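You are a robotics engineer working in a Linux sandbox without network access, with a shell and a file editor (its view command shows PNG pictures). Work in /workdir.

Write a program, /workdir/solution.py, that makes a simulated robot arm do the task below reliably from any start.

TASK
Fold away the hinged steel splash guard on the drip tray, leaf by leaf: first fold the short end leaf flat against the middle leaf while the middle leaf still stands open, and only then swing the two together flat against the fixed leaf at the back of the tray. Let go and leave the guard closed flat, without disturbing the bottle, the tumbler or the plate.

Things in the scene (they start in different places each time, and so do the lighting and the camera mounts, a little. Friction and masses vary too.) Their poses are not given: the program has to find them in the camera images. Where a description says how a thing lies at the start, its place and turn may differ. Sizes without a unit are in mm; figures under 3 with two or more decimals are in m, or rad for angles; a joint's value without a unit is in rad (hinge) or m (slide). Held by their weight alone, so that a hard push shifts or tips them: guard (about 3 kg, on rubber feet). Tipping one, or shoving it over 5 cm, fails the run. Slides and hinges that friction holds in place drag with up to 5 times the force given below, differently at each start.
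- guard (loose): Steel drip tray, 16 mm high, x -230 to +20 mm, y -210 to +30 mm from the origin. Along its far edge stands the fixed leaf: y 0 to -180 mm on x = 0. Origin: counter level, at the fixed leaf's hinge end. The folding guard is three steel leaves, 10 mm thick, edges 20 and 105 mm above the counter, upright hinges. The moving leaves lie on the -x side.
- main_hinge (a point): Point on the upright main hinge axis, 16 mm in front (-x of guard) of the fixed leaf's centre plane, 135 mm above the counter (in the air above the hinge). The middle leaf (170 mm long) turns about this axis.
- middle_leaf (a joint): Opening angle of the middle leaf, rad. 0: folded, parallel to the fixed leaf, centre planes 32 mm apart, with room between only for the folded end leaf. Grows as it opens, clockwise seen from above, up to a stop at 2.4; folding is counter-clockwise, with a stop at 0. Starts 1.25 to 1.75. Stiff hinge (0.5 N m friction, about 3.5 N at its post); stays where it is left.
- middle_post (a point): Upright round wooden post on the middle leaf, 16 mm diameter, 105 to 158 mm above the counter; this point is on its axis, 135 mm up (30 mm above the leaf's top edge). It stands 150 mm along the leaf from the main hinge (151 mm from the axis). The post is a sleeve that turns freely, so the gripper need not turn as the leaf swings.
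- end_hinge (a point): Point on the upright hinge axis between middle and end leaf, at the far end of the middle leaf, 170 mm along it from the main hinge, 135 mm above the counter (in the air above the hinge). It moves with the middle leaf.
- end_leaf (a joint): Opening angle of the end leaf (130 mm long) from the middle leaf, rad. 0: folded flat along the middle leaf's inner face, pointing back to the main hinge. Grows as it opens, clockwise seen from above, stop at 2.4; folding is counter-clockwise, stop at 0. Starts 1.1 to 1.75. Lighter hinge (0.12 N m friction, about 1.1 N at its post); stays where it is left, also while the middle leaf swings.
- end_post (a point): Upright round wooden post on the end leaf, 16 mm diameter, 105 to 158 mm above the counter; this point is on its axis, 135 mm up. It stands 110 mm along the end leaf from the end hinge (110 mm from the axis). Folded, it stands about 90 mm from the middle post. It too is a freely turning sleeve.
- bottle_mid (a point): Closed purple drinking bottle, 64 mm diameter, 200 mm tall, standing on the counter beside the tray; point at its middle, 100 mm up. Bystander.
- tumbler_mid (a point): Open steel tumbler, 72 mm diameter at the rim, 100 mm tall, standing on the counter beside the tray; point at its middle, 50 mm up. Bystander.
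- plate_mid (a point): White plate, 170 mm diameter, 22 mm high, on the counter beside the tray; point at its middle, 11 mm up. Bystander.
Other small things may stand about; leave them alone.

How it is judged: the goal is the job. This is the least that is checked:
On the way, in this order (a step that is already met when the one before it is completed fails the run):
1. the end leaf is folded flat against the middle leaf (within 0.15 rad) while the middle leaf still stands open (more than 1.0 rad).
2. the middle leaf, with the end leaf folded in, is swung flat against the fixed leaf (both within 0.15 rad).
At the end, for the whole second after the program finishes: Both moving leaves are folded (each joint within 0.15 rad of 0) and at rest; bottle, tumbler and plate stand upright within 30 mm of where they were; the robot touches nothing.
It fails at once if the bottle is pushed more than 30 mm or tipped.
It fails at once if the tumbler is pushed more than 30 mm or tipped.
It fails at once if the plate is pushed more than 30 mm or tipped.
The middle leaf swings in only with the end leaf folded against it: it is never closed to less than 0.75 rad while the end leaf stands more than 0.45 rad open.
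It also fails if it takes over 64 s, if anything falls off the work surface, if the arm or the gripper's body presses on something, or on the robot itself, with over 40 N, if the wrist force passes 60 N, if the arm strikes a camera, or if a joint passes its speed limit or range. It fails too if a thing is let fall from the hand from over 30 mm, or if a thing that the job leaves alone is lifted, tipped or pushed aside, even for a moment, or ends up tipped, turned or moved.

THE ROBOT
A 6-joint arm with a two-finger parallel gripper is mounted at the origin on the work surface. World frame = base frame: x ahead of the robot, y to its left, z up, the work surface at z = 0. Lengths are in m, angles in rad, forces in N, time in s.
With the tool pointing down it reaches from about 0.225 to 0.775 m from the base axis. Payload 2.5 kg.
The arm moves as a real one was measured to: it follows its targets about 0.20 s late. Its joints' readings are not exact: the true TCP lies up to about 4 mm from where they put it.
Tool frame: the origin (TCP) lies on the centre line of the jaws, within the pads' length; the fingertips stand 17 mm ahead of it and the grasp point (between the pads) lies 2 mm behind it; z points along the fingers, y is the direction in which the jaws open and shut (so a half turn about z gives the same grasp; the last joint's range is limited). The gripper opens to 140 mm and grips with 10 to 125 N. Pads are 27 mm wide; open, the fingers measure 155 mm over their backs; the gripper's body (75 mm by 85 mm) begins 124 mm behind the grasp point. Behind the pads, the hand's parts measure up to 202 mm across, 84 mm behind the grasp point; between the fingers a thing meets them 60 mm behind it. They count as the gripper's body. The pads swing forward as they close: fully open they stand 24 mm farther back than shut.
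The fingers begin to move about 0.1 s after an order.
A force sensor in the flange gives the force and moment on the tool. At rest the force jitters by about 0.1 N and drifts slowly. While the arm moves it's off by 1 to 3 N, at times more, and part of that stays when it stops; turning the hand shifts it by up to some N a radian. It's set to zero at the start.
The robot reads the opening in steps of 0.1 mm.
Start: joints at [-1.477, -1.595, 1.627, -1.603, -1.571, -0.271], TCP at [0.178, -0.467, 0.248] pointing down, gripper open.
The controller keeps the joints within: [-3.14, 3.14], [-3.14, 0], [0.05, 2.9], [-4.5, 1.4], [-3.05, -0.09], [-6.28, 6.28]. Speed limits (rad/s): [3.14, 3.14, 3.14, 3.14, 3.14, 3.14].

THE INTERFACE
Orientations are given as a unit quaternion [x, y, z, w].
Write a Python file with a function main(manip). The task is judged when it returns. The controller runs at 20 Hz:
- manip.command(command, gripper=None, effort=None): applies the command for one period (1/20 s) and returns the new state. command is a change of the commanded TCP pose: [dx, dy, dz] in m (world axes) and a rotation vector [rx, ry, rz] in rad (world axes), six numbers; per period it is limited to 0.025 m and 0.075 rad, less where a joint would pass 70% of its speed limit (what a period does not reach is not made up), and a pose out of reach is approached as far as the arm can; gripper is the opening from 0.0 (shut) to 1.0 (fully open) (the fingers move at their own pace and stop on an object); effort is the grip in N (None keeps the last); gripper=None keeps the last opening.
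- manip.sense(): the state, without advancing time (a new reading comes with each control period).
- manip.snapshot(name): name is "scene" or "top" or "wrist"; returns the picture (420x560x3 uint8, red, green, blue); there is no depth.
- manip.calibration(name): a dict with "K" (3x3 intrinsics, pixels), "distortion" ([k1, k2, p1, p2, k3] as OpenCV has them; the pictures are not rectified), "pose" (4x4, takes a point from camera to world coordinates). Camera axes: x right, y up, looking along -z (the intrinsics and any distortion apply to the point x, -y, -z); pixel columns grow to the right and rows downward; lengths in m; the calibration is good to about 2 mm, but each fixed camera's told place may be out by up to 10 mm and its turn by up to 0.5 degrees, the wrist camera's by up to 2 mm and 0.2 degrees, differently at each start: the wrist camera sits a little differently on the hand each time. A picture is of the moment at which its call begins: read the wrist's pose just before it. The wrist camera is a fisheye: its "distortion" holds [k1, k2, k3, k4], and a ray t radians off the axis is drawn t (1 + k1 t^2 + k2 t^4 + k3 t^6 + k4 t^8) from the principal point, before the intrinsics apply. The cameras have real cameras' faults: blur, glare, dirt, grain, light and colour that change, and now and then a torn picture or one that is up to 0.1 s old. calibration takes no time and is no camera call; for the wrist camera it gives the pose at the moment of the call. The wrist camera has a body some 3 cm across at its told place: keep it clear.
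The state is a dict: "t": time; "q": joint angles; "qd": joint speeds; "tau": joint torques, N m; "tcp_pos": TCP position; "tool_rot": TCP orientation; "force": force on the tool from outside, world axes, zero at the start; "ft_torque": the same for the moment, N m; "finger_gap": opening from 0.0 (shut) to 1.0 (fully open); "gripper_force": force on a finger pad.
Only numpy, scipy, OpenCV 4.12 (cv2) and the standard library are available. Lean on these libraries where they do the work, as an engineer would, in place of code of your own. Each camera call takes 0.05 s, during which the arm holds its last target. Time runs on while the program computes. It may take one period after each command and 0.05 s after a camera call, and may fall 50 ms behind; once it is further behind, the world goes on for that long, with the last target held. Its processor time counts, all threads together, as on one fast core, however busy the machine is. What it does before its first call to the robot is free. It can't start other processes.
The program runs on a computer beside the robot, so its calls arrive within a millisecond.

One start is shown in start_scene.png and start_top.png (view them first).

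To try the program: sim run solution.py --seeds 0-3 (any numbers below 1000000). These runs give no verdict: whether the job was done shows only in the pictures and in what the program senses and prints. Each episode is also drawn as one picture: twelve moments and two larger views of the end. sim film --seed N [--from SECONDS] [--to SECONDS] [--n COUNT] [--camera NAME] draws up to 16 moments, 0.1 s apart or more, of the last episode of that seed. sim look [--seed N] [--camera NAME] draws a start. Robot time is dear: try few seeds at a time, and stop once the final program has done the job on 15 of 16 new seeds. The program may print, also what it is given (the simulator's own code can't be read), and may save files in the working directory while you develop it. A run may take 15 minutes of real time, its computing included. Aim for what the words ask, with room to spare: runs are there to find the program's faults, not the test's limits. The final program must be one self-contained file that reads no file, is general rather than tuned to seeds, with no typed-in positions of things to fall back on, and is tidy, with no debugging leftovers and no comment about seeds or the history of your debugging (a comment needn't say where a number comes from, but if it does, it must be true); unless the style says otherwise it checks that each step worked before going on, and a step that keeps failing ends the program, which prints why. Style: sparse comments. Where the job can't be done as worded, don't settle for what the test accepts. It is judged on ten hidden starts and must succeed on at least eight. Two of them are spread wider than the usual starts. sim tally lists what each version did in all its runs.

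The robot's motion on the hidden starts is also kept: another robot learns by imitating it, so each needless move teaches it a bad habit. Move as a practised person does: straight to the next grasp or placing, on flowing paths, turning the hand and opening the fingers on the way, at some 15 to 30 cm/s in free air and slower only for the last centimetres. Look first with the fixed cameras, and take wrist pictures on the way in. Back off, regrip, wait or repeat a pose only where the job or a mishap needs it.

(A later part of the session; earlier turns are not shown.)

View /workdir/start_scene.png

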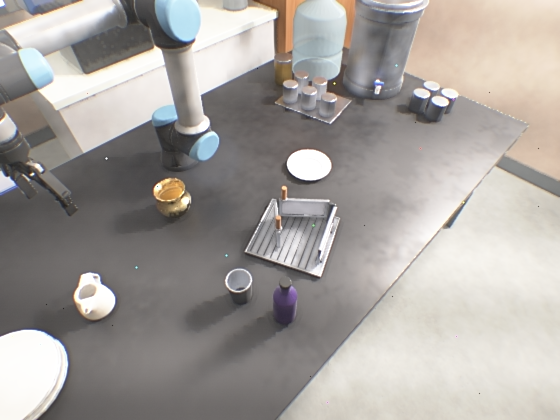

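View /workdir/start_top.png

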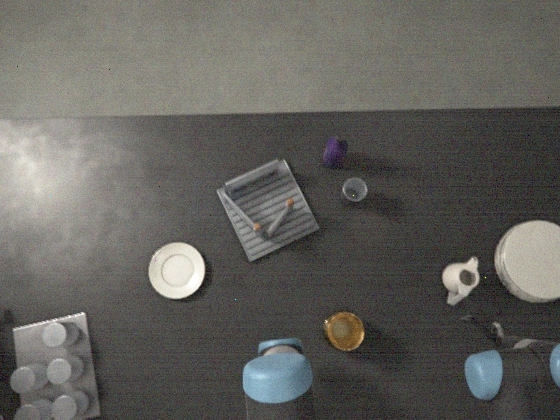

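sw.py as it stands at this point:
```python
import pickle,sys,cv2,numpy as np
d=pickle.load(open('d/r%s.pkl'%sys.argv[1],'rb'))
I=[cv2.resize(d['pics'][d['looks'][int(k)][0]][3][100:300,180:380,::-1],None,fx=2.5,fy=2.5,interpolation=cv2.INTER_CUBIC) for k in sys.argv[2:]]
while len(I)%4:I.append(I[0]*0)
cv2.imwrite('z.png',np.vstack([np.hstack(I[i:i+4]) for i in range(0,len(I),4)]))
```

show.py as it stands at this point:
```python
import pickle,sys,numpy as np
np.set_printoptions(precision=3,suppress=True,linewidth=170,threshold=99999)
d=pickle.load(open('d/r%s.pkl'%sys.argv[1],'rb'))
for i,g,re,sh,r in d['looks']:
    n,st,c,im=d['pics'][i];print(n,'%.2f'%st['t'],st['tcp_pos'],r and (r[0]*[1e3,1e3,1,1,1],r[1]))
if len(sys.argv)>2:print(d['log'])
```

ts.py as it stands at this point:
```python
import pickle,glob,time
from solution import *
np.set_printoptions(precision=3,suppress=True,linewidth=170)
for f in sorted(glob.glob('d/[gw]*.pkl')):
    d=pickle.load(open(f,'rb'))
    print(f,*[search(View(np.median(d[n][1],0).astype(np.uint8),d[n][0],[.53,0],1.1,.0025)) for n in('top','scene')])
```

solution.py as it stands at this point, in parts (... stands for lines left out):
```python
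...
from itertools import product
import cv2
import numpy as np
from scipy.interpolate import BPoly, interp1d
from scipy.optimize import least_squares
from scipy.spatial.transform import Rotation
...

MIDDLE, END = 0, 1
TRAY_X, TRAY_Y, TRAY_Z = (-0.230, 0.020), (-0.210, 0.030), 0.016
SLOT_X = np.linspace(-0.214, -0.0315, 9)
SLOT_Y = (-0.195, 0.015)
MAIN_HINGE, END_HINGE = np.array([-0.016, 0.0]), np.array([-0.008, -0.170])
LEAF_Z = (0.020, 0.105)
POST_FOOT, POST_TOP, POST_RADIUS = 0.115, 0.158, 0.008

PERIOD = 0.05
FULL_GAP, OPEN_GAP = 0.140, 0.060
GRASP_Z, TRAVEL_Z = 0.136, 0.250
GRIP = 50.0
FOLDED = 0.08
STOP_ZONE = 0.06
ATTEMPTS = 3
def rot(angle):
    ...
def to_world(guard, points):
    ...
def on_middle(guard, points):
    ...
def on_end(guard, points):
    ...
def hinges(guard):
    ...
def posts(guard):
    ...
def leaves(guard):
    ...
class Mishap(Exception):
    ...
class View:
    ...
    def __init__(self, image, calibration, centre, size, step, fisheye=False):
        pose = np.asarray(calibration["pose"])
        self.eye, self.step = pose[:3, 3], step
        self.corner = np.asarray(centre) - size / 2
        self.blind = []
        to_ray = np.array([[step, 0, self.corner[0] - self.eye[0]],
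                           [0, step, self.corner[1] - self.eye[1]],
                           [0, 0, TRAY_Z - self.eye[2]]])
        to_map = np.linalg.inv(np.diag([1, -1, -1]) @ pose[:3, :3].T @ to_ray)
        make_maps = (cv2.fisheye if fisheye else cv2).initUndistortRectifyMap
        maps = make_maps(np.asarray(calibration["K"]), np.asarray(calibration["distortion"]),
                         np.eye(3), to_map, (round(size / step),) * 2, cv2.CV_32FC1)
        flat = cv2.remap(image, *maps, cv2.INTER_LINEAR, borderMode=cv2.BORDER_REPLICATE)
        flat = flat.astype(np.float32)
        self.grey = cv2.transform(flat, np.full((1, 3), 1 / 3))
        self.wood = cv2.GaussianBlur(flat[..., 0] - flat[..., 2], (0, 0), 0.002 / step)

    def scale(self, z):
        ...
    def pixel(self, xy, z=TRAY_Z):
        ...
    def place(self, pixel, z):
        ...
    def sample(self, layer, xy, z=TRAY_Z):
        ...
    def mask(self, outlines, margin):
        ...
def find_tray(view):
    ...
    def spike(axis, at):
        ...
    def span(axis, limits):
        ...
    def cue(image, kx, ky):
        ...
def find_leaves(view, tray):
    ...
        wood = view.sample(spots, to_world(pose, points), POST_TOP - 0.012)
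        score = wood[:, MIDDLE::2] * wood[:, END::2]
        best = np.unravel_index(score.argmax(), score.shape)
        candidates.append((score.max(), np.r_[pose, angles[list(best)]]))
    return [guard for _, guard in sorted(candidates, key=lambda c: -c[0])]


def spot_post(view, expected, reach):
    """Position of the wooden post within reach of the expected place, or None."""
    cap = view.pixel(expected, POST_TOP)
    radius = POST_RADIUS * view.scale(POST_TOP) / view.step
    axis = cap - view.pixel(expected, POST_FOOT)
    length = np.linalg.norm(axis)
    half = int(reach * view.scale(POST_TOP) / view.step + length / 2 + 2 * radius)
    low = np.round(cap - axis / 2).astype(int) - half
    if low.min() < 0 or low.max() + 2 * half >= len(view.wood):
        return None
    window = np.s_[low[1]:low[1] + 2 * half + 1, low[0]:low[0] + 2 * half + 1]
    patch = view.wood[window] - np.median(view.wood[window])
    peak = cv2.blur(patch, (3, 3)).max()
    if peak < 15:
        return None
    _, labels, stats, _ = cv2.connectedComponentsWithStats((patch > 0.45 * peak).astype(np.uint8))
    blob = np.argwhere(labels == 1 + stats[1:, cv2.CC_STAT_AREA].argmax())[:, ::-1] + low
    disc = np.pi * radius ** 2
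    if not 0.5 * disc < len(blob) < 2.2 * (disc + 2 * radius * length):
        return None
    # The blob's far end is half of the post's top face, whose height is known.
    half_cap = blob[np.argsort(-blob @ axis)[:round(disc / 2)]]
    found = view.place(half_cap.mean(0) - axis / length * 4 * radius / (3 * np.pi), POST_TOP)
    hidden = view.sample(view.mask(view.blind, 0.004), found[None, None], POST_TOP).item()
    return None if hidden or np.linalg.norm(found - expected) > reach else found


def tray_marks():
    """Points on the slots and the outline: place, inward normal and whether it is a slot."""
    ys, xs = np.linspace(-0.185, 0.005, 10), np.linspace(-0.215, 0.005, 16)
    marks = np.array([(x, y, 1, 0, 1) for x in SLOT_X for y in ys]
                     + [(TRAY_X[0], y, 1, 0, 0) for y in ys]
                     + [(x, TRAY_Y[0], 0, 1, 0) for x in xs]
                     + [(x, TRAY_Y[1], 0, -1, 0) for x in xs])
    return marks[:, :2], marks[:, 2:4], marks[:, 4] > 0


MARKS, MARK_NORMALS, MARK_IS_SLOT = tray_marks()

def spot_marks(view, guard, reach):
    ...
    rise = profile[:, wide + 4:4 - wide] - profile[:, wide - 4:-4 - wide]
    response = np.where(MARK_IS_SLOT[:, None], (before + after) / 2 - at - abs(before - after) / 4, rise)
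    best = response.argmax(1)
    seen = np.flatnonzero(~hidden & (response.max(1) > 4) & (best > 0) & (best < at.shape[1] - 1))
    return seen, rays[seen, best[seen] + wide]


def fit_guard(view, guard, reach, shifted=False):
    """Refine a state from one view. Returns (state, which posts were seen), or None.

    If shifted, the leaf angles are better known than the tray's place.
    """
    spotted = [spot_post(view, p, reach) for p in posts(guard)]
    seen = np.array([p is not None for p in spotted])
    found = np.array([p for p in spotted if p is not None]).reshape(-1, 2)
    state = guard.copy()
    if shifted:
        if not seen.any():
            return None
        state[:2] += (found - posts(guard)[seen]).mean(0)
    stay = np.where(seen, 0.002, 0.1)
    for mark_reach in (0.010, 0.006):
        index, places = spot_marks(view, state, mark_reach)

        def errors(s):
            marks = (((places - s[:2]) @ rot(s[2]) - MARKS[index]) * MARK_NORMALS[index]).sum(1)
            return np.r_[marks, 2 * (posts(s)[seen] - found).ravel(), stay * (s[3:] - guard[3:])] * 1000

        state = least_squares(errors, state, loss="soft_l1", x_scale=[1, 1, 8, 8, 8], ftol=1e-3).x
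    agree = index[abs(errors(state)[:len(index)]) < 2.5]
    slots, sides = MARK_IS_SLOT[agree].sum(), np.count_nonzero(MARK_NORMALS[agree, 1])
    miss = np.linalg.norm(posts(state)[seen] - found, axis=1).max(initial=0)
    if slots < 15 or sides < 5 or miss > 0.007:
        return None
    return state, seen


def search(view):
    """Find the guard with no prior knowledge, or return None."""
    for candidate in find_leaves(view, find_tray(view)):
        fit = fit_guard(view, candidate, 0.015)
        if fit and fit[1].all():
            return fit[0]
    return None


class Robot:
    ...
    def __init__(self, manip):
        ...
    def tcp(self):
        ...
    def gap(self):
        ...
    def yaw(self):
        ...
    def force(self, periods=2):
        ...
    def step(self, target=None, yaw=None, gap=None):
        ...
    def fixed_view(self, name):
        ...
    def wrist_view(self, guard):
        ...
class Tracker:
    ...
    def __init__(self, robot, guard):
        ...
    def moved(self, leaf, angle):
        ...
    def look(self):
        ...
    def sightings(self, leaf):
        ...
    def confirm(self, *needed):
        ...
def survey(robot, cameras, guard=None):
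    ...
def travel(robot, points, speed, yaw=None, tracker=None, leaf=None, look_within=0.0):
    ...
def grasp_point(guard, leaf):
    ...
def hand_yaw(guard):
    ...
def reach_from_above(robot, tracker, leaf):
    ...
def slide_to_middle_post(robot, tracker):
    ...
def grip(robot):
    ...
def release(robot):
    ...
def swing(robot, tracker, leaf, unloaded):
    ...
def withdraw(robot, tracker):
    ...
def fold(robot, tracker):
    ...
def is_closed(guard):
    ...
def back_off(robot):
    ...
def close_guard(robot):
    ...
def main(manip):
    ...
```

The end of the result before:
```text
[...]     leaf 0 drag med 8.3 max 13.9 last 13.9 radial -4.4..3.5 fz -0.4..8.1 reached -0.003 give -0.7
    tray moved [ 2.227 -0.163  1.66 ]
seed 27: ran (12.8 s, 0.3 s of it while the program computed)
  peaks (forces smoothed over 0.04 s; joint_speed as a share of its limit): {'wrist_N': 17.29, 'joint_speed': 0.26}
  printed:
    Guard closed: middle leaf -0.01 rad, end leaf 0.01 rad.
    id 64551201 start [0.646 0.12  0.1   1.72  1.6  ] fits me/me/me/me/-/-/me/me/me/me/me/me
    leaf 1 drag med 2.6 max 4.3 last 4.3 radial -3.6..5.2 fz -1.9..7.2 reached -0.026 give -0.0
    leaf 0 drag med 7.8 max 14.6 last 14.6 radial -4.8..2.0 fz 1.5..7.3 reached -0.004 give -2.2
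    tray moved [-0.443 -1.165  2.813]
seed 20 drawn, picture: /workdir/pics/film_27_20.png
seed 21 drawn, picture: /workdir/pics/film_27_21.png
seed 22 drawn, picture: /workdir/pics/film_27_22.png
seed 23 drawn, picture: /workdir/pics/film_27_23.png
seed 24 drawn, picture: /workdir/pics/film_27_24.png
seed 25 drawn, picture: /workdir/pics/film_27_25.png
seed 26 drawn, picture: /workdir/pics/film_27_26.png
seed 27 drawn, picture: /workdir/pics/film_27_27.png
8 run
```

```bash
cd /workdir; cat > sw.py <<'E'
import pickle,sys,cv2,numpy as np
from solution import *
I=[];J=[]
for a in sys.argv[1:]:
  f,ks=a.split(':');d=pickle.load(open('d/r%s.pkl'%f,'rb'))
  for k in ks.split(','):
    l=d['looks'][int(k)];n,st,c,im=d['pics'][l[0]];g=l[1]
    I.append(cv2.resize(im[120:290,195:365,::-1],(400,400),interpolation=cv2.INTER_CUBIC))
    v=View(im,c,to_world(g,[-.105,-.07]),.4,.001,True)
    w=cv2.cvtColor((v.wood*1.5+100).clip(0,255).astype(np.uint8),cv2.COLOR_GRAY2BGR)
    for p in v.pixel(posts(g),.158):cv2.circle(w,tuple(int(x) for x in p),3,(0,0,255))
    J.append(cv2.rotate(w,cv2.ROTATE_90_COUNTERCLOCKWISE)[:,::-1])
while len(I)%5:I.append(I[0]*0);J.append(I[0]*0)
cv2.imwrite('z.png',np.vstack([np.vstack([np.hstack(I[i:i+5]),np.hstack(J[i:i+5])]) for i in range(0,len(I),5)]))
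E
python3 sw.py 68501425:1,4,8 68070697:1,3,5,8,17 64790962:5 64551201:4; python3 show.py 68501425 | head -14;python3 show.py 68070697 | head -22; python3 show.py 64790962
```

View /workdir/z.png

```text
top 0.10 [ 0.178 -0.467  0.248] (array([684.795, 137.726,  -0.194,   1.574,   1.727]), array([ True,  True]))
wrist 2.86 [0.421 0.048 0.22 ] None
wrist 3.01 [0.434 0.066 0.201] None
wrist 3.16 [0.444 0.075 0.179] None
wrist 3.31 [0.451 0.08  0.16 ] None
wrist 3.46 [0.456 0.081 0.145] None
wrist 3.61 [0.458 0.081 0.138] None
wrist 3.66 [0.458 0.081 0.137] None
wrist 3.71 [0.458 0.081 0.137] None
wrist 3.76 [0.458 0.081 0.137] None
wrist 3.81 [0.458 0.081 0.136] None
wrist 3.86 [0.458 0.081 0.136] None
wrist 5.81 [0.391 0.095 0.25 ] (array([673.723, 124.57 ,  -0.187,   1.552,   1.769]), array([ True,  True]))
wrist 6.51 [0.419 0.071 0.226] (array([673.748, 124.682,  -0.187,   1.571,   1.76 ]), array([ True,  True]))
top 0.10 [ 0.178 -0.467  0.248] (array([683.725,  68.32 ,   0.126,   1.529,   1.463]), array([ True,  True]))
wrist 2.55 [ 0.482 -0.091  0.217] None
wrist 2.70 [ 0.496 -0.077  0.197] None
wrist 2.85 [ 0.507 -0.069  0.176] None
wrist 3.00 [ 0.515 -0.065  0.157] None
wrist 3.15 [ 0.519 -0.063  0.143] (array([693.884,  52.046,   0.127,   1.531,   1.433]), array([False,  True]))
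wrist 3.30 [ 0.521 -0.063  0.138] None
wrist 3.45 [ 0.525 -0.066  0.136] None
wrist 3.60 [ 0.53  -0.071  0.136] None
wrist 3.75 [ 0.533 -0.075  0.136] None
wrist 3.80 [ 0.533 -0.076  0.136] None
wrist 3.85 [ 0.534 -0.077  0.136] None
wrist 3.90 [ 0.534 -0.077  0.136] None
wrist 3.95 [ 0.534 -0.077  0.136] None
wrist 4.00 [ 0.534 -0.077  0.136] None
wrist 5.95 [ 0.466 -0.087  0.25 ] (array([693.048,  51.951,   0.127,   1.419,   1.48 ]), array([ True, False]))
wrist 5.95 [ 0.466 -0.087  0.25 ] (array([670.716,  48.888,   0.126,   2.177,   0.828]), array([False,  True]))
wrist 5.95 [ 0.466 -0.087  0.25 ] (array([738.456,  57.543,   0.124,   0.56 ,   2.4  ]), array([False, False]))
wrist 5.95 [ 0.466 -0.087  0.25 ] (array([648.165,  46.046,   0.125,   1.12 ,   2.36 ]), array([False, False]))
wrist 5.95 [ 0.466 -0.087  0.25 ] (array([715.838,  54.86 ,   0.126,   1.   ,   0.04 ]), array([False, False]))
scene 6.19 [ 0.464 -0.087  0.25 ] (array([694.036,  53.514,   0.127,   1.532,   1.475]), array([ True,  True]))
wrist 7.08 [ 0.503 -0.082  0.226] None
top 0.10 [ 0.178 -0.467  0.248] (array([651.029,  94.584,   0.081,   1.456,   1.128]), array([ True,  True]))
wrist 2.63 [ 0.486 -0.057  0.218] (array([651.639,  98.416,   0.081,   1.462,   1.13 ]), array([ True,  True]))
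wrist 2.78 [ 0.5   -0.042  0.198] (array([651.753,  98.959,   0.08 ,   1.454,   1.133]), array([ True,  True]))
wrist 2.93 [ 0.511 -0.031  0.177] (array([652.135,  99.107,   0.08 ,   1.453,   1.13 ]), array([ True,  True]))
wrist 3.08 [ 0.519 -0.025  0.158] (array([651.954,  99.758,   0.082,   1.45 ,   1.123]), array([False,  True]))
wrist 3.23 [ 0.524 -0.022  0.144] (array([653.12 , 100.956,   0.082,   1.442,   1.119]), array([False,  True]))
wrist 6.48 [0.523 0.086 0.136] (array([653.13 ,  99.945,   0.081,   1.453,  -0.001]), array([False,  True]))
wrist 6.63 [0.505 0.085 0.136] (array([652.802, 100.114,   0.081,   1.452,   0.011]), array([ True,  True]))
wrist 6.78 [0.493 0.085 0.136] (array([652.468, 100.348,   0.083,   1.452,   0.001]), array([ True,  True]))
wrist 10.78 [ 0.618 -0.055  0.199] (array([654.916,  99.963,   0.085,  -0.009,   0.002]), array([ True,  True]))
wrist 10.93 [ 0.609 -0.056  0.214] (array([654.388,  99.676,   0.088,  -0.011,  -0.   ]), array([ True,  True]))
wrist 11.08 [ 0.601 -0.058  0.225] (array([654.499,  99.646,   0.085,  -0.009,  -0.001]), array([ True,  True]))
```

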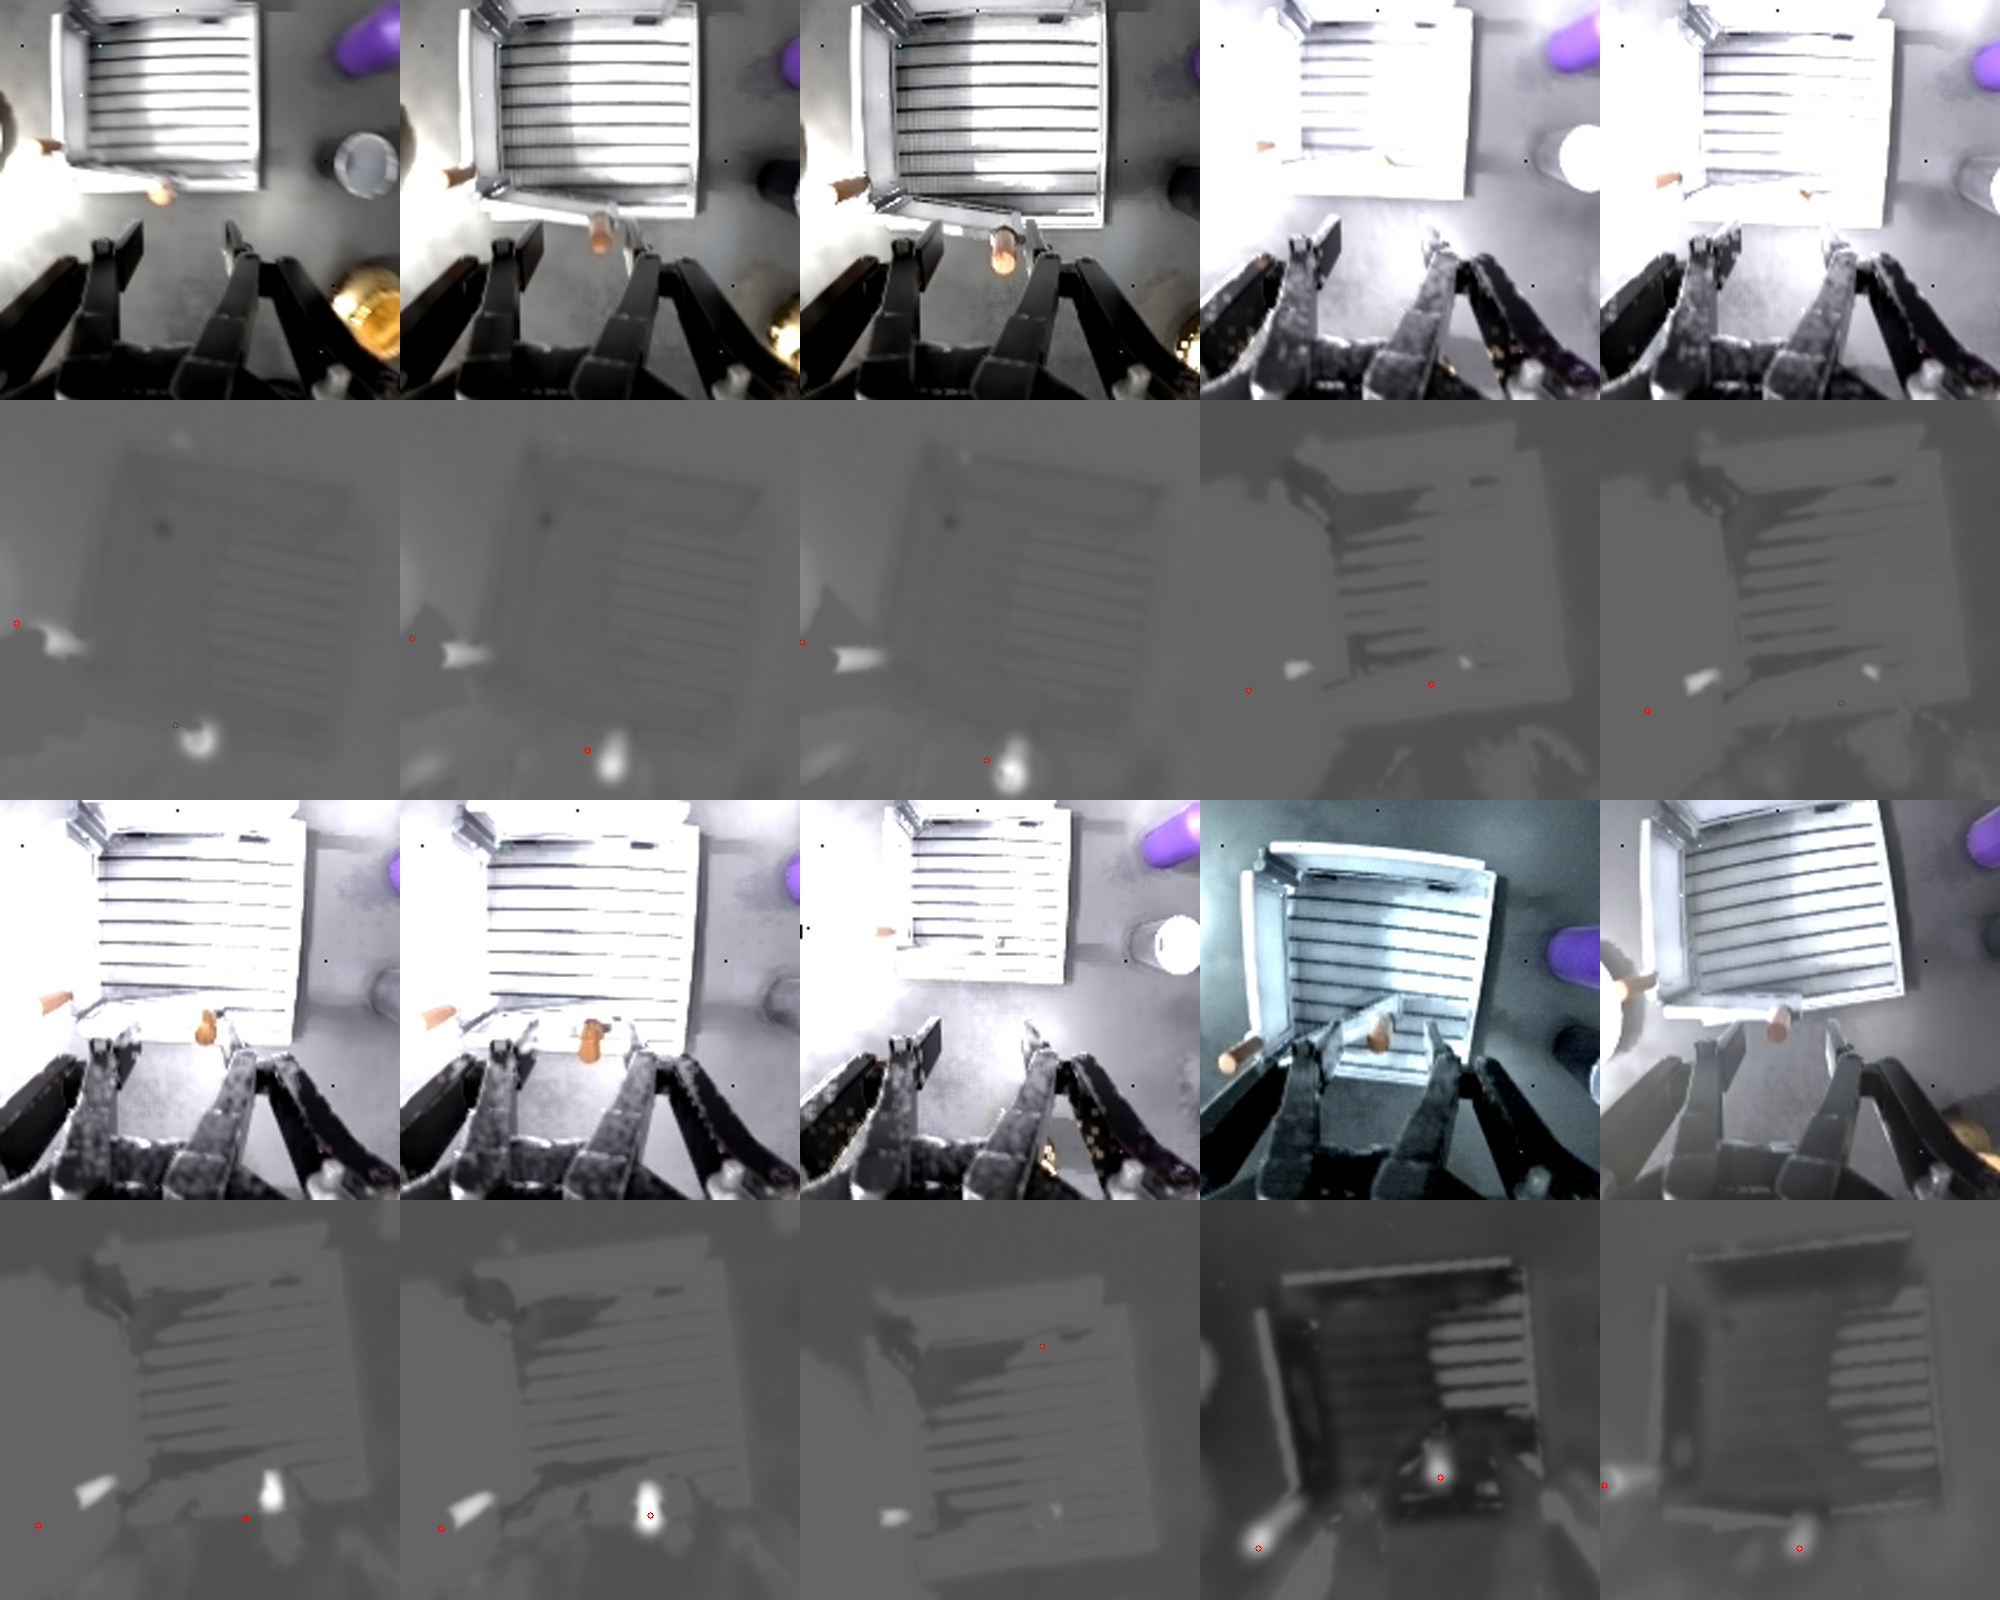

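```bash
cd /workdir; python3 - <<'E'
s=open('solution.py').read()
def rep(a,b):
    global s
    assert s.count(a)==1,a
    s=s.replace(a,b)
def cut(a,b,new):
    global s
    s=s[:s.index(a)]+new+s[s.index(b):]
rep("""        self.wood = cv2.GaussianBlur(flat[..., 0] - flat[..., 2], (0, 0), 0.002 / step)
""","""        red, _, blue = cv2.split(flat)
        self.glare = np.clip((blue - 215) / 30, 0, 1)
        tint = np.average(np.clip((red + 5) / (blue + 5), 0.6, 1.5), weights=1.001 - self.glare)
        wood = (red - float(tint) * blue) / (red + 100) * (1 - self.glare)
        self.wood = cv2.GaussianBlur(wood, (0, 0), 0.0015 / step)
""")
cut("def spot_post","def tray_marks",'''def spot_post(view, expected, reach):
    """Match a post's silhouette within reach of the expected place; returns its place or None."""
    top = view.pixel(expected, POST_TOP)
    heights = np.linspace(POST_FOOT, POST_TOP, 12)
    centres = view.pixel(expected, heights[:, None]) - top
    radii = POST_RADIUS * view.scale(heights) / view.step
    low = np.floor(centres.min(0) - radii[-1]).astype(int)
    high = np.ceil(centres.max(0) + radii[-1]).astype(int) + 1
    grid = np.stack(np.meshgrid(*map(np.arange, low, high)), -1)
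    discs = np.clip(radii + 0.5 - np.linalg.norm(grid[:, :, None] - centres, axis=3), 0, 1).astype(np.float32)
    cap, body = discs[..., -1], discs.max(2)

    slack = int(reach * view.scale(POST_TOP) / view.step)
    first = np.round(top).astype(int) - slack
    start, stop = first + low, first + 2 * slack + high
    if start.min() < 0 or stop.max() > len(view.wood):
        return None
    window = np.s_[start[1]:stop[1], start[0]:stop[0]]
    wood = view.wood[window] - max(np.median(view.wood[window]), 0)
    vote = np.clip(wood / max(0.4 * wood.max(), 0.035) - 1, -1, 1)
    # The top face often glares white, which then counts neither for nor against.
    cap_vote = np.maximum(vote, view.glare[window] - 1)
    score = (cv2.matchTemplate(vote, body - cap, cv2.TM_CCORR)
             + cv2.matchTemplate(cap_vote, cap, cv2.TM_CCORR)) / body.sum()
    _, peak, _, at = cv2.minMaxLoc(score)
    plateau = np.argwhere(score > peak - 0.08)[:, ::-1]
    if peak < 0.2 or np.linalg.norm(plateau - at, axis=1).max() > 2 * radii[-1]:
        return None
    found = view.place(first + plateau.mean(0), POST_TOP)
    hidden = view.sample(view.mask(view.blind, 0.003), found[None, None], POST_TOP).item()
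    return None if hidden else found


''')
cut("def fit_guard","def search",'''def fit_tray(view, guard):
    """Refine the tray's pose on its slots and outline; None if too little of it is seen."""
    guard = guard.copy()
    for reach in (0.011, 0.006):
        index, places = spot_marks(view, guard, reach)
        if len(index) < 20:
            return None

        def errors(pose):
            return (((places - pose[:2]) @ rot(pose[2]) - MARKS[index]) * MARK_NORMALS[index]).sum(1)

        result = least_squares(errors, guard[:3], loss="cauchy", f_scale=0.0015, x_scale=[1, 1, 8], ftol=1e-3)
        guard[:3] = result.x
    agree = index[abs(result.fun) < 0.0025]
    if MARK_IS_SLOT[agree].sum() < 15 or np.count_nonzero(MARK_NORMALS[agree, 1]) < 5:
        return None
    return guard


def fit_guard(view, guard, reach, shifted=False):
    """Refine a state from one view. Returns (state, which posts were seen), or None.

    If shifted, the leaf angles are better known than the tray's place.
    """
    spotted = [spot_post(view, post, reach) for post in posts(guard)]
    if shifted:
        shifts = [found - post for found, post in zip(spotted, posts(guard)) if found is not None]
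        if not shifts:
            return None
        guard = guard + np.r_[np.mean(shifts, 0), 0, 0, 0]
    guard = fit_tray(view, guard)
    if guard is None:
        return None
    seen = [False, False]
    for leaf, found in enumerate(spotted):
        if found is not None:
            hinge = hinges(guard)[leaf]
            expected, actual = complex(*posts(guard)[leaf] - hinge), complex(*found - hinge)
            seen[leaf] = abs(abs(actual) - abs(expected)) < 0.007
            if seen[leaf]:
                guard[3 + leaf] -= np.angle(actual / expected)
    return guard, seen


''')
rep("fit[1].all()","all(fit[1])")
open('solution.py','w').write(s)
E
cat > replay.py <<'E'
import pickle,glob,time,sys
import solution as S
from solution import *
np.set_printoptions(precision=0,suppress=True,linewidth=200,sign=' ')
class M:
    def __init__(s,p):s.p=p
    def sense(s):return s.p[1]
    def calibration(s,n):return s.p[2]
    def snapshot(s,n):return s.p[3]
for f in sorted(glob.glob('d/r*.pkl')):
    if len(sys.argv)>1 and not any(a in f for a in sys.argv[1:]):continue
    d=pickle.load(open(f,'rb'));P=d['pics'];L=d['log']
    g=search(View(np.median([p[3] for p in P[:3]],0).astype(np.uint8),P[2][2],[.53,0],1.1,.0025))
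    print(f,'top',g*1e3)
    t1=L[L[:,1]==1][:,0].min() if len(L) else 99;t2=L[L[:,1]==0][:,0].min() if len(L) and (L[:,1]==0).any() else 99
    R=[[],[],[]];tm=[]
    for p in P:
        if p[0]!='wrist':continue
        ph=int(p[1]['t']>t1)+int(p[1]['t']>t2);q=g.copy()
        if ph:
            q=np.median([r[0] for r in R[0] if r],0);q[4]=0
            if ph==2:q[3]=0
        t=time.process_time();r=fit_guard(Robot(M(p)).wrist_view(q),q,.032,ph==0);tm.append(time.process_time()-t);R[ph].append(r)
    for Q in R:
        ok=[r for r in Q if r]
        if not ok: print('    none',len(Q));continue
        m=np.median([r[0] for r in ok],0)
        print('   ',m*1e3,' '.join('-' if not r else (''.join(c for c,s in zip('me',r[1]) if s) or 't')+'(%.0f,%.0f,%.0f)'%(np.linalg.norm(r[0][:2]-m[:2])*1e3,*np.linalg.norm(posts(r[0])-posts(m),axis=1)*1e3) for r in Q[:14]))
print(np.mean(tm))
E
python3 replay.py; python3 ts.py
```

```text
d/r57221678.pkl top [  571.   167.   442.  1650.  1441.]
    [  580.   161.   451.  1682.  1441.] me(1,1,1) me(0,0,0) m(0,4,6) e(0,5,5) e(0,5,5)
    [  581.   162.   451.  1671.    12.] e(0,2,0) e(0,2,0) me(0,2,0) me(0,2,0)
    [ 582.  161.  453.    7.    0.] m(0,1,0) m(0,0,0) m(0,0,0)
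d/r60071347.pkl top [  599.   134.   263.  1298.  1355.]
    [  597.   139.   266.  1314.  1371.] me(2,1,2) me(1,1,1) me(0,0,4) me(0,1,1) me(0,1,2) me(1,2,2)
    [  598.   140.   267.  1294.     6.] e(0,3,0) me(0,0,0) me(0,0,0)
    [599. 140. 269.  10.  -2.] me(0,0,0) me(0,0,0) me(0,0,0)
d/r60280738.pkl top [ 601.   72. -215. 1566. 1311.]
    [ 607.   70. -201. 1564. 1338.] me(4,1,2) me(2,1,1) me(1,1,2) me(0,0,0) m(0,0,3) me(1,1,2) me(1,2,2)
    [ 609.   71. -201. 1546.   12.] e(0,3,0) me(0,0,0) me(3,3,3)
    [ 610.   68. -200.   22.  -11.] me(1,1,1) me(0,0,0) me(0,0,1)
d/r61851093.pkl top [ 619. -108. -107. 1230. 1224.]
    [ 626. -111. -108. 1264. 1235.] me(1,2,3) me(0,1,1) me(0,0,0) me(0,1,1) e(0,5,6)
    [ 627. -110. -108. 1248.    6.] e(1,2,1) me(0,0,0) me(0,0,0)
    [ 628. -111. -105.   13.   -4.] me(0,0,0) me(0,0,0) me(0,0,1)
d/r62560779.pkl top [  624.    76.   108.  1554.  1562.]
    [  611.    72.   113.  1571.  1541.] me(4,1,0) me(1,0,0) me(1,0,1) me(0,0,0) me(0,0,1) me(1,1,1) me(1,2,2)
    [  612.    73.   113.  1538.     1.] e(0,5,0) me(0,0,0) me(0,1,0)
    [ 614.   72.  118.   10.    0.] m(0,0,0) m(0,0,0) me(0,0,2)
d/r64541216.pkl top [ 646. -127. -454. 1477. 1734.]
    [ 647. -125. -443. 1489. 1742.] me(1,1,2) me(1,1,1) me(0,0,1) me(0,1,1) me(0,1,1)
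    [ 648. -126. -444. 1475.   -4.] e(0,2,0) me(0,0,0) me(0,0,0)
    [ 648. -127. -444.   22.    4.] - me(0,0,0) me(0,0,0)
d/r64551201.pkl top [  645.   119.   101.  1742.  1566.]
    [  637.   119.   102.  1740.  1582.] me(1,2,3) me(0,0,2) me(0,0,0) me(0,0,1) me(1,2,3)
    [  639.   120.   101.  1711.     4.] e(0,4,1) me(0,0,0) me(2,2,2)
    [640. 119. 102.  24.  -2.] me(1,0,1) m(3,2,3) me(0,0,0)
d/r64790962.pkl top [  651.    94.    82.  1466.  1107.]
    [  652.    99.    81.  1471.  1150.] me(1,1,2) me(0,1,1) me(0,0,0) e(0,0,1) e(2,2,0)
    [  653.   100.    83.  1458.     5.] e(1,2,0) me(0,0,0) me(0,0,0)
    [654. 100.  86.  18.  -5.] me(1,1,2) me(0,0,0) me(0,0,0)
d/r65770351.pkl top [ 657.  -34. -414. 1593. 1624.]
    [ 654.  -29. -403. 1622. 1616.] me(2,1,2) me(0,1,1) me(0,0,0) me(0,0,1) me(1,0,1)
    [ 656.  -29. -403. 1593.   -8.] e(0,4,0) me(4,4,4) me(0,0,0)
    [ 656.  -29. -402.   14.   -3.] t(0,2,1) me(0,1,1) me(0,0,0)
d/r68070697.pkl top [  684.    68.   126.  1521.  1468.]
    [  694.    53.   127.  1521.  1469.] - - - - e(1,0,4) e(0,0,4) e(1,1,1) e(1,1,1) me(1,0,1) e(0,0,0) e(0,0,0) e(0,0,1) e(0,0,1) me(0,0,0)
    none 0
    none 0
d/r68501425.pkl top [ 685.  138. -194. 1586. 1700.]
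    [ 674.  126. -185. 1586. 1727.] e(3,2,3) e(2,2,2) e(1,1,2) e(0,0,1) e(0,0,1) e(0,0,1) e(0,0,1) e(0,0,1) e(0,0,1) e(0,0,1) me(0,2,2) e(1,1,6) e(1,1,1) e(1,1,1)
    none 0
    none 0
d/r68850727.pkl top [ 691.   71. -189. 1406. 1356.]
    [ 697.   54. -182. 1431. 1364.] me(2,2,2) me(1,1,1) me(0,0,1) me(0,0,1) me(0,1,1) me(0,1,1) me(0,1,1)
    [ 698.   53. -185. 1411.   -4.] me(1,1,1) me(0,0,0) me(0,0,0) me(0,0,0) me(0,0,0) me(0,0,0) me(0,0,0) me(0,0,0) me(0,0,0) me(1,1,0) me(1,1,0) me(1,1,0) me(1,1,0) me(0,1,1)
    [ 698.   52. -177.   17.    4.] me(1,0,0) me(0,0,0) me(0,0,0)
d/r69580901.pkl top [  694.    93.    80.  1269.  1344.]
    [  697.    91.    91.  1292.  1347.] me(1,1,2) me(1,1,1) me(0,0,1) me(0,0,1) me(0,1,1) me(1,1,2)
    [  698.    91.    87.  1266.     1.] e(0,4,0) me(0,0,0) me(1,1,1)
    [700.  90.  92.  21.  -0.] me(0,0,1) me(0,0,0) me(0,0,0)
0.019416296999999954
d/g000.pkl [ 0.724  0.05  -0.297  1.685  1.653] [ 0.709  0.053 -0.297  1.682  1.707]
d/g001.pkl [0.624 0.077 0.109 1.551 1.572] [0.612 0.083 0.116 1.565 1.566]
d/g003.pkl [ 0.601  0.072 -0.214  1.567  1.311] [ 0.598  0.075 -0.203  1.582  1.349]
d/g004.pkl [ 0.63  -0.018 -0.364  1.708  1.327] [ 0.646 -0.019 -0.361  1.679  1.394]
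d/g005.pkl [ 0.706 -0.102 -0.484  1.773  1.464] [ 0.711 -0.096 -0.481  1.741  1.551]
d/g006.pkl [0.664 0.273 0.125 1.408 1.631] [0.662 0.279 0.114 1.435 1.668]
d/g007.pkl [0.694 0.093 0.08  1.269 1.344] [0.693 0.09  0.1   1.312 1.312]
d/g008.pkl [0.614 0.14  0.604 1.596 1.708] [0.597 0.144 0.613 1.65  1.658]
d/g009.pkl None [ 0.646  0.028 -0.226  1.337  1.701]
d/g010.pkl [ 0.631  0.104 -0.179  1.507  1.17 ] [ 0.637  0.112 -0.171  1.533  1.205]
d/w6023.pkl [0.599 0.134 0.263 1.298 1.355] [0.6   0.14  0.27  1.296 1.38 ]
d/w7074.pkl [ 0.691  0.071 -0.189  1.406  1.356] [ 0.704  0.055 -0.18   1.407  1.374]
```

```bash
cd /workdir; sed -i 's|np.clip((blue - 215) / 30, 0, 1)|np.clip((blue - 230) / 20, 0, 1)|; s|= 0.115, 0.158, 0.008|= 0.123, 0.158, 0.008|; s|max(0.4 \* wood.max(), 0.035)|max(0.4 * wood.max(), 0.025)|' solution.py; python3 replay.py; python3 ts.py
```

```text
d/r57221678.pkl top [  571.   167.   442.  1650.  1448.]
    [  580.   161.   451.  1683.  1429.] me(1,0,1) me(0,1,1) me(0,2,3) me(0,1,2) me(0,1,1)
    [  581.   162.   451.  1673.    12.] e(0,2,0) e(0,2,0) me(0,2,0) me(0,2,0)
    [582. 161. 453.   6. -11.] me(0,1,0) me(0,0,0) me(0,0,0)
d/r60071347.pkl top [  599.   134.   263.  1305.  1354.]
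    [  597.   139.   266.  1309.  1372.] me(2,1,2) me(0,1,1) me(0,0,4) me(0,1,1) me(0,1,2) me(1,2,2)
    [  598.   140.   267.  1293.     7.] me(0,0,0) me(0,0,0) me(0,0,0)
    [599. 140. 269.   6.  -1.] me(0,0,0) me(0,0,0) me(0,0,0)
d/r60280738.pkl top [ 601.   72. -215. 1557. 1317.]
    [ 607.   70. -201. 1556. 1334.] me(4,1,2) me(2,1,2) me(1,1,2) me(0,0,0) m(0,0,2) me(1,1,2) me(1,2,2)
    [ 609.   71. -201. 1546.   10.] e(0,1,0) me(0,0,0) me(3,3,3)
    [ 610.   68. -200.   16.  -10.] me(1,1,1) me(0,0,0) me(0,0,0)
d/r61851093.pkl top [ 619. -108. -107. 1232. 1223.]
    [ 626. -111. -108. 1260. 1232.] me(1,2,3) me(0,1,2) me(0,0,1) me(0,1,1) e(0,4,5)
    [ 627. -110. -108. 1247.    6.] e(1,2,0) me(0,0,0) me(0,0,0)
    [ 628. -111. -106.   11.    1.] me(0,0,0) me(0,0,0) me(0,0,0)
d/r62560779.pkl top [  624.    76.   108.  1551.  1572.]
    [  611.    72.   113.  1568.  1543.] me(4,0,0) me(1,1,1) me(1,1,1) me(0,0,0) me(0,1,1) me(1,1,1) me(1,2,2)
    [ 612.   73.  113. 1535.   -1.] e(0,5,0) me(0,0,0) me(0,0,0)
    [614.  72. 117.   8. -16.] me(0,0,0) me(0,0,0) me(0,0,0)
d/r64541216.pkl top [ 646. -127. -454. 1476. 1735.]
    [ 647. -125. -444. 1483. 1747.] me(1,1,1) me(1,1,2) me(0,0,1) me(0,0,0) me(0,1,1)
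    [ 648. -126. -444. 1473.   -5.] e(0,2,0) me(0,0,0) me(0,0,0)
    [ 648. -127. -444.   16.    2.] - me(0,0,0) me(0,0,0)
d/r64551201.pkl top [  645.   119.   101.  1742.  1574.]
    [  637.   119.   102.  1728.  1592.] me(1,1,2) me(0,1,2) me(0,0,0) me(0,1,1) me(1,2,3)
    [  639.   120.   101.  1709.     4.] e(0,3,0) me(0,0,0) me(2,2,2)
    [640. 119. 102.  15.  -2.] me(1,0,1) me(3,2,3) me(0,0,0)
d/r64790962.pkl top [  651.    94.    82.  1464.  1116.]
    [  652.    99.    81.  1468.  1145.] me(1,1,2) me(0,0,0) me(0,0,0) e(1,0,1) e(2,2,1)
    [  653.   100.    83.  1457.     5.] e(1,2,0) me(0,0,0) me(0,0,0)
    [654. 100.  86.  11.  -8.] me(0,0,1) me(0,0,0) me(0,0,1)
d/r65770351.pkl top [ 657.  -34. -414. 1593. 1629.]
    [ 654.  -29. -403. 1616. 1619.] me(2,1,2) me(0,1,1) me(0,0,0) me(0,0,0) me(1,1,1)
    [ 656.  -29. -403. 1592.   -9.] e(0,3,0) me(4,4,4) me(0,0,0)
    [ 656.  -29. -404.   12.   -8.] e(0,2,1) me(0,0,0) me(0,0,1)
d/r68070697.pkl top [  684.    68.   126.  1521.  1474.]
    [  694.    52.   128.  1508.  1469.] - - - - me(0,0,4) e(0,2,4) me(1,0,1) me(1,0,1) me(0,1,1) me(0,1,2) me(0,0,0) me(0,0,0) me(0,0,1) me(0,0,0)
    none 0
    none 0
d/r68501425.pkl top [ 685.  138. -194. 1586. 1713.]
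    [ 674.  126. -185. 1568. 1740.] me(3,0,2) me(2,2,2) e(1,2,2) e(0,2,3) e(0,3,3) e(0,3,3) me(0,0,0) me(0,0,0) me(0,1,1) me(0,0,0) me(0,1,1) e(1,2,4) e(1,2,2) me(1,0,1)
    none 0
    none 0
d/r68850727.pkl top [ 691.   71. -189. 1397. 1367.]
    [ 697.   54. -182. 1420. 1369.] me(2,2,2) me(1,1,1) me(0,0,1) me(0,0,1) me(0,0,1) me(0,1,2) me(0,1,2)
    [ 698.   53. -185. 1410.   -5.] me(1,1,1) me(0,0,0) me(0,1,0) me(0,0,0) me(0,0,0) me(0,0,0) me(0,0,0) me(0,0,0) me(0,0,0) me(1,1,0) me(1,1,0) me(0,1,0) me(1,1,1) me(0,1,1)
    [ 698.   52. -177.   13.   10.] me(1,0,0) me(0,0,0) me(0,0,0)
d/r69580901.pkl top [  694.    93.    80.  1266.  1347.]
    [  697.    91.    91.  1285.  1347.] me(1,2,2) me(1,1,2) me(0,0,1) me(0,0,1) me(0,1,1) me(1,1,2)
    [  698.    91.    87.  1263.     0.] me(0,0,0) me(0,0,0) me(1,1,1)
    [ 700.   90.   92.   20.    4.] me(0,0,0) me(0,0,0) me(0,0,0)
0.015091811583333095
d/g000.pkl [ 0.724  0.05  -0.297  1.678  1.661] [ 0.709  0.053 -0.297  1.678  1.691]
d/g001.pkl [0.624 0.077 0.109 1.549 1.574] [0.612 0.083 0.116 1.554 1.551]
d/g003.pkl [ 0.601  0.072 -0.214  1.558  1.317] [ 0.598  0.075 -0.203  1.572  1.337]
d/g004.pkl [ 0.63  -0.018 -0.364  1.704  1.33 ] [ 0.646 -0.019 -0.361  1.674  1.385]
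d/g005.pkl [ 0.706 -0.102 -0.484  1.766  1.479] [ 0.711 -0.096 -0.481  1.741  1.525]
d/g006.pkl [0.664 0.273 0.125 1.406 1.637] [0.662 0.279 0.114 1.43  1.668]
d/g007.pkl [0.694 0.093 0.08  1.266 1.347] [0.693 0.09  0.1   1.304 1.314]
d/g008.pkl [0.614 0.14  0.604 1.6   1.711] [0.597 0.144 0.613 1.64  1.655]
d/g009.pkl [ 0.64   0.035 -0.228  1.319  1.692] [ 0.646  0.028 -0.226  1.327  1.698]
d/g010.pkl [ 0.631  0.104 -0.179  1.507  1.174] [ 0.637  0.112 -0.171  1.527  1.207]
d/w6023.pkl [0.599 0.134 0.263 1.305 1.354] [0.6   0.14  0.27  1.284 1.385]
d/w7074.pkl [ 0.691  0.071 -0.189  1.397  1.367] [ 0.704  0.055 -0.18   1.392  1.366]
```

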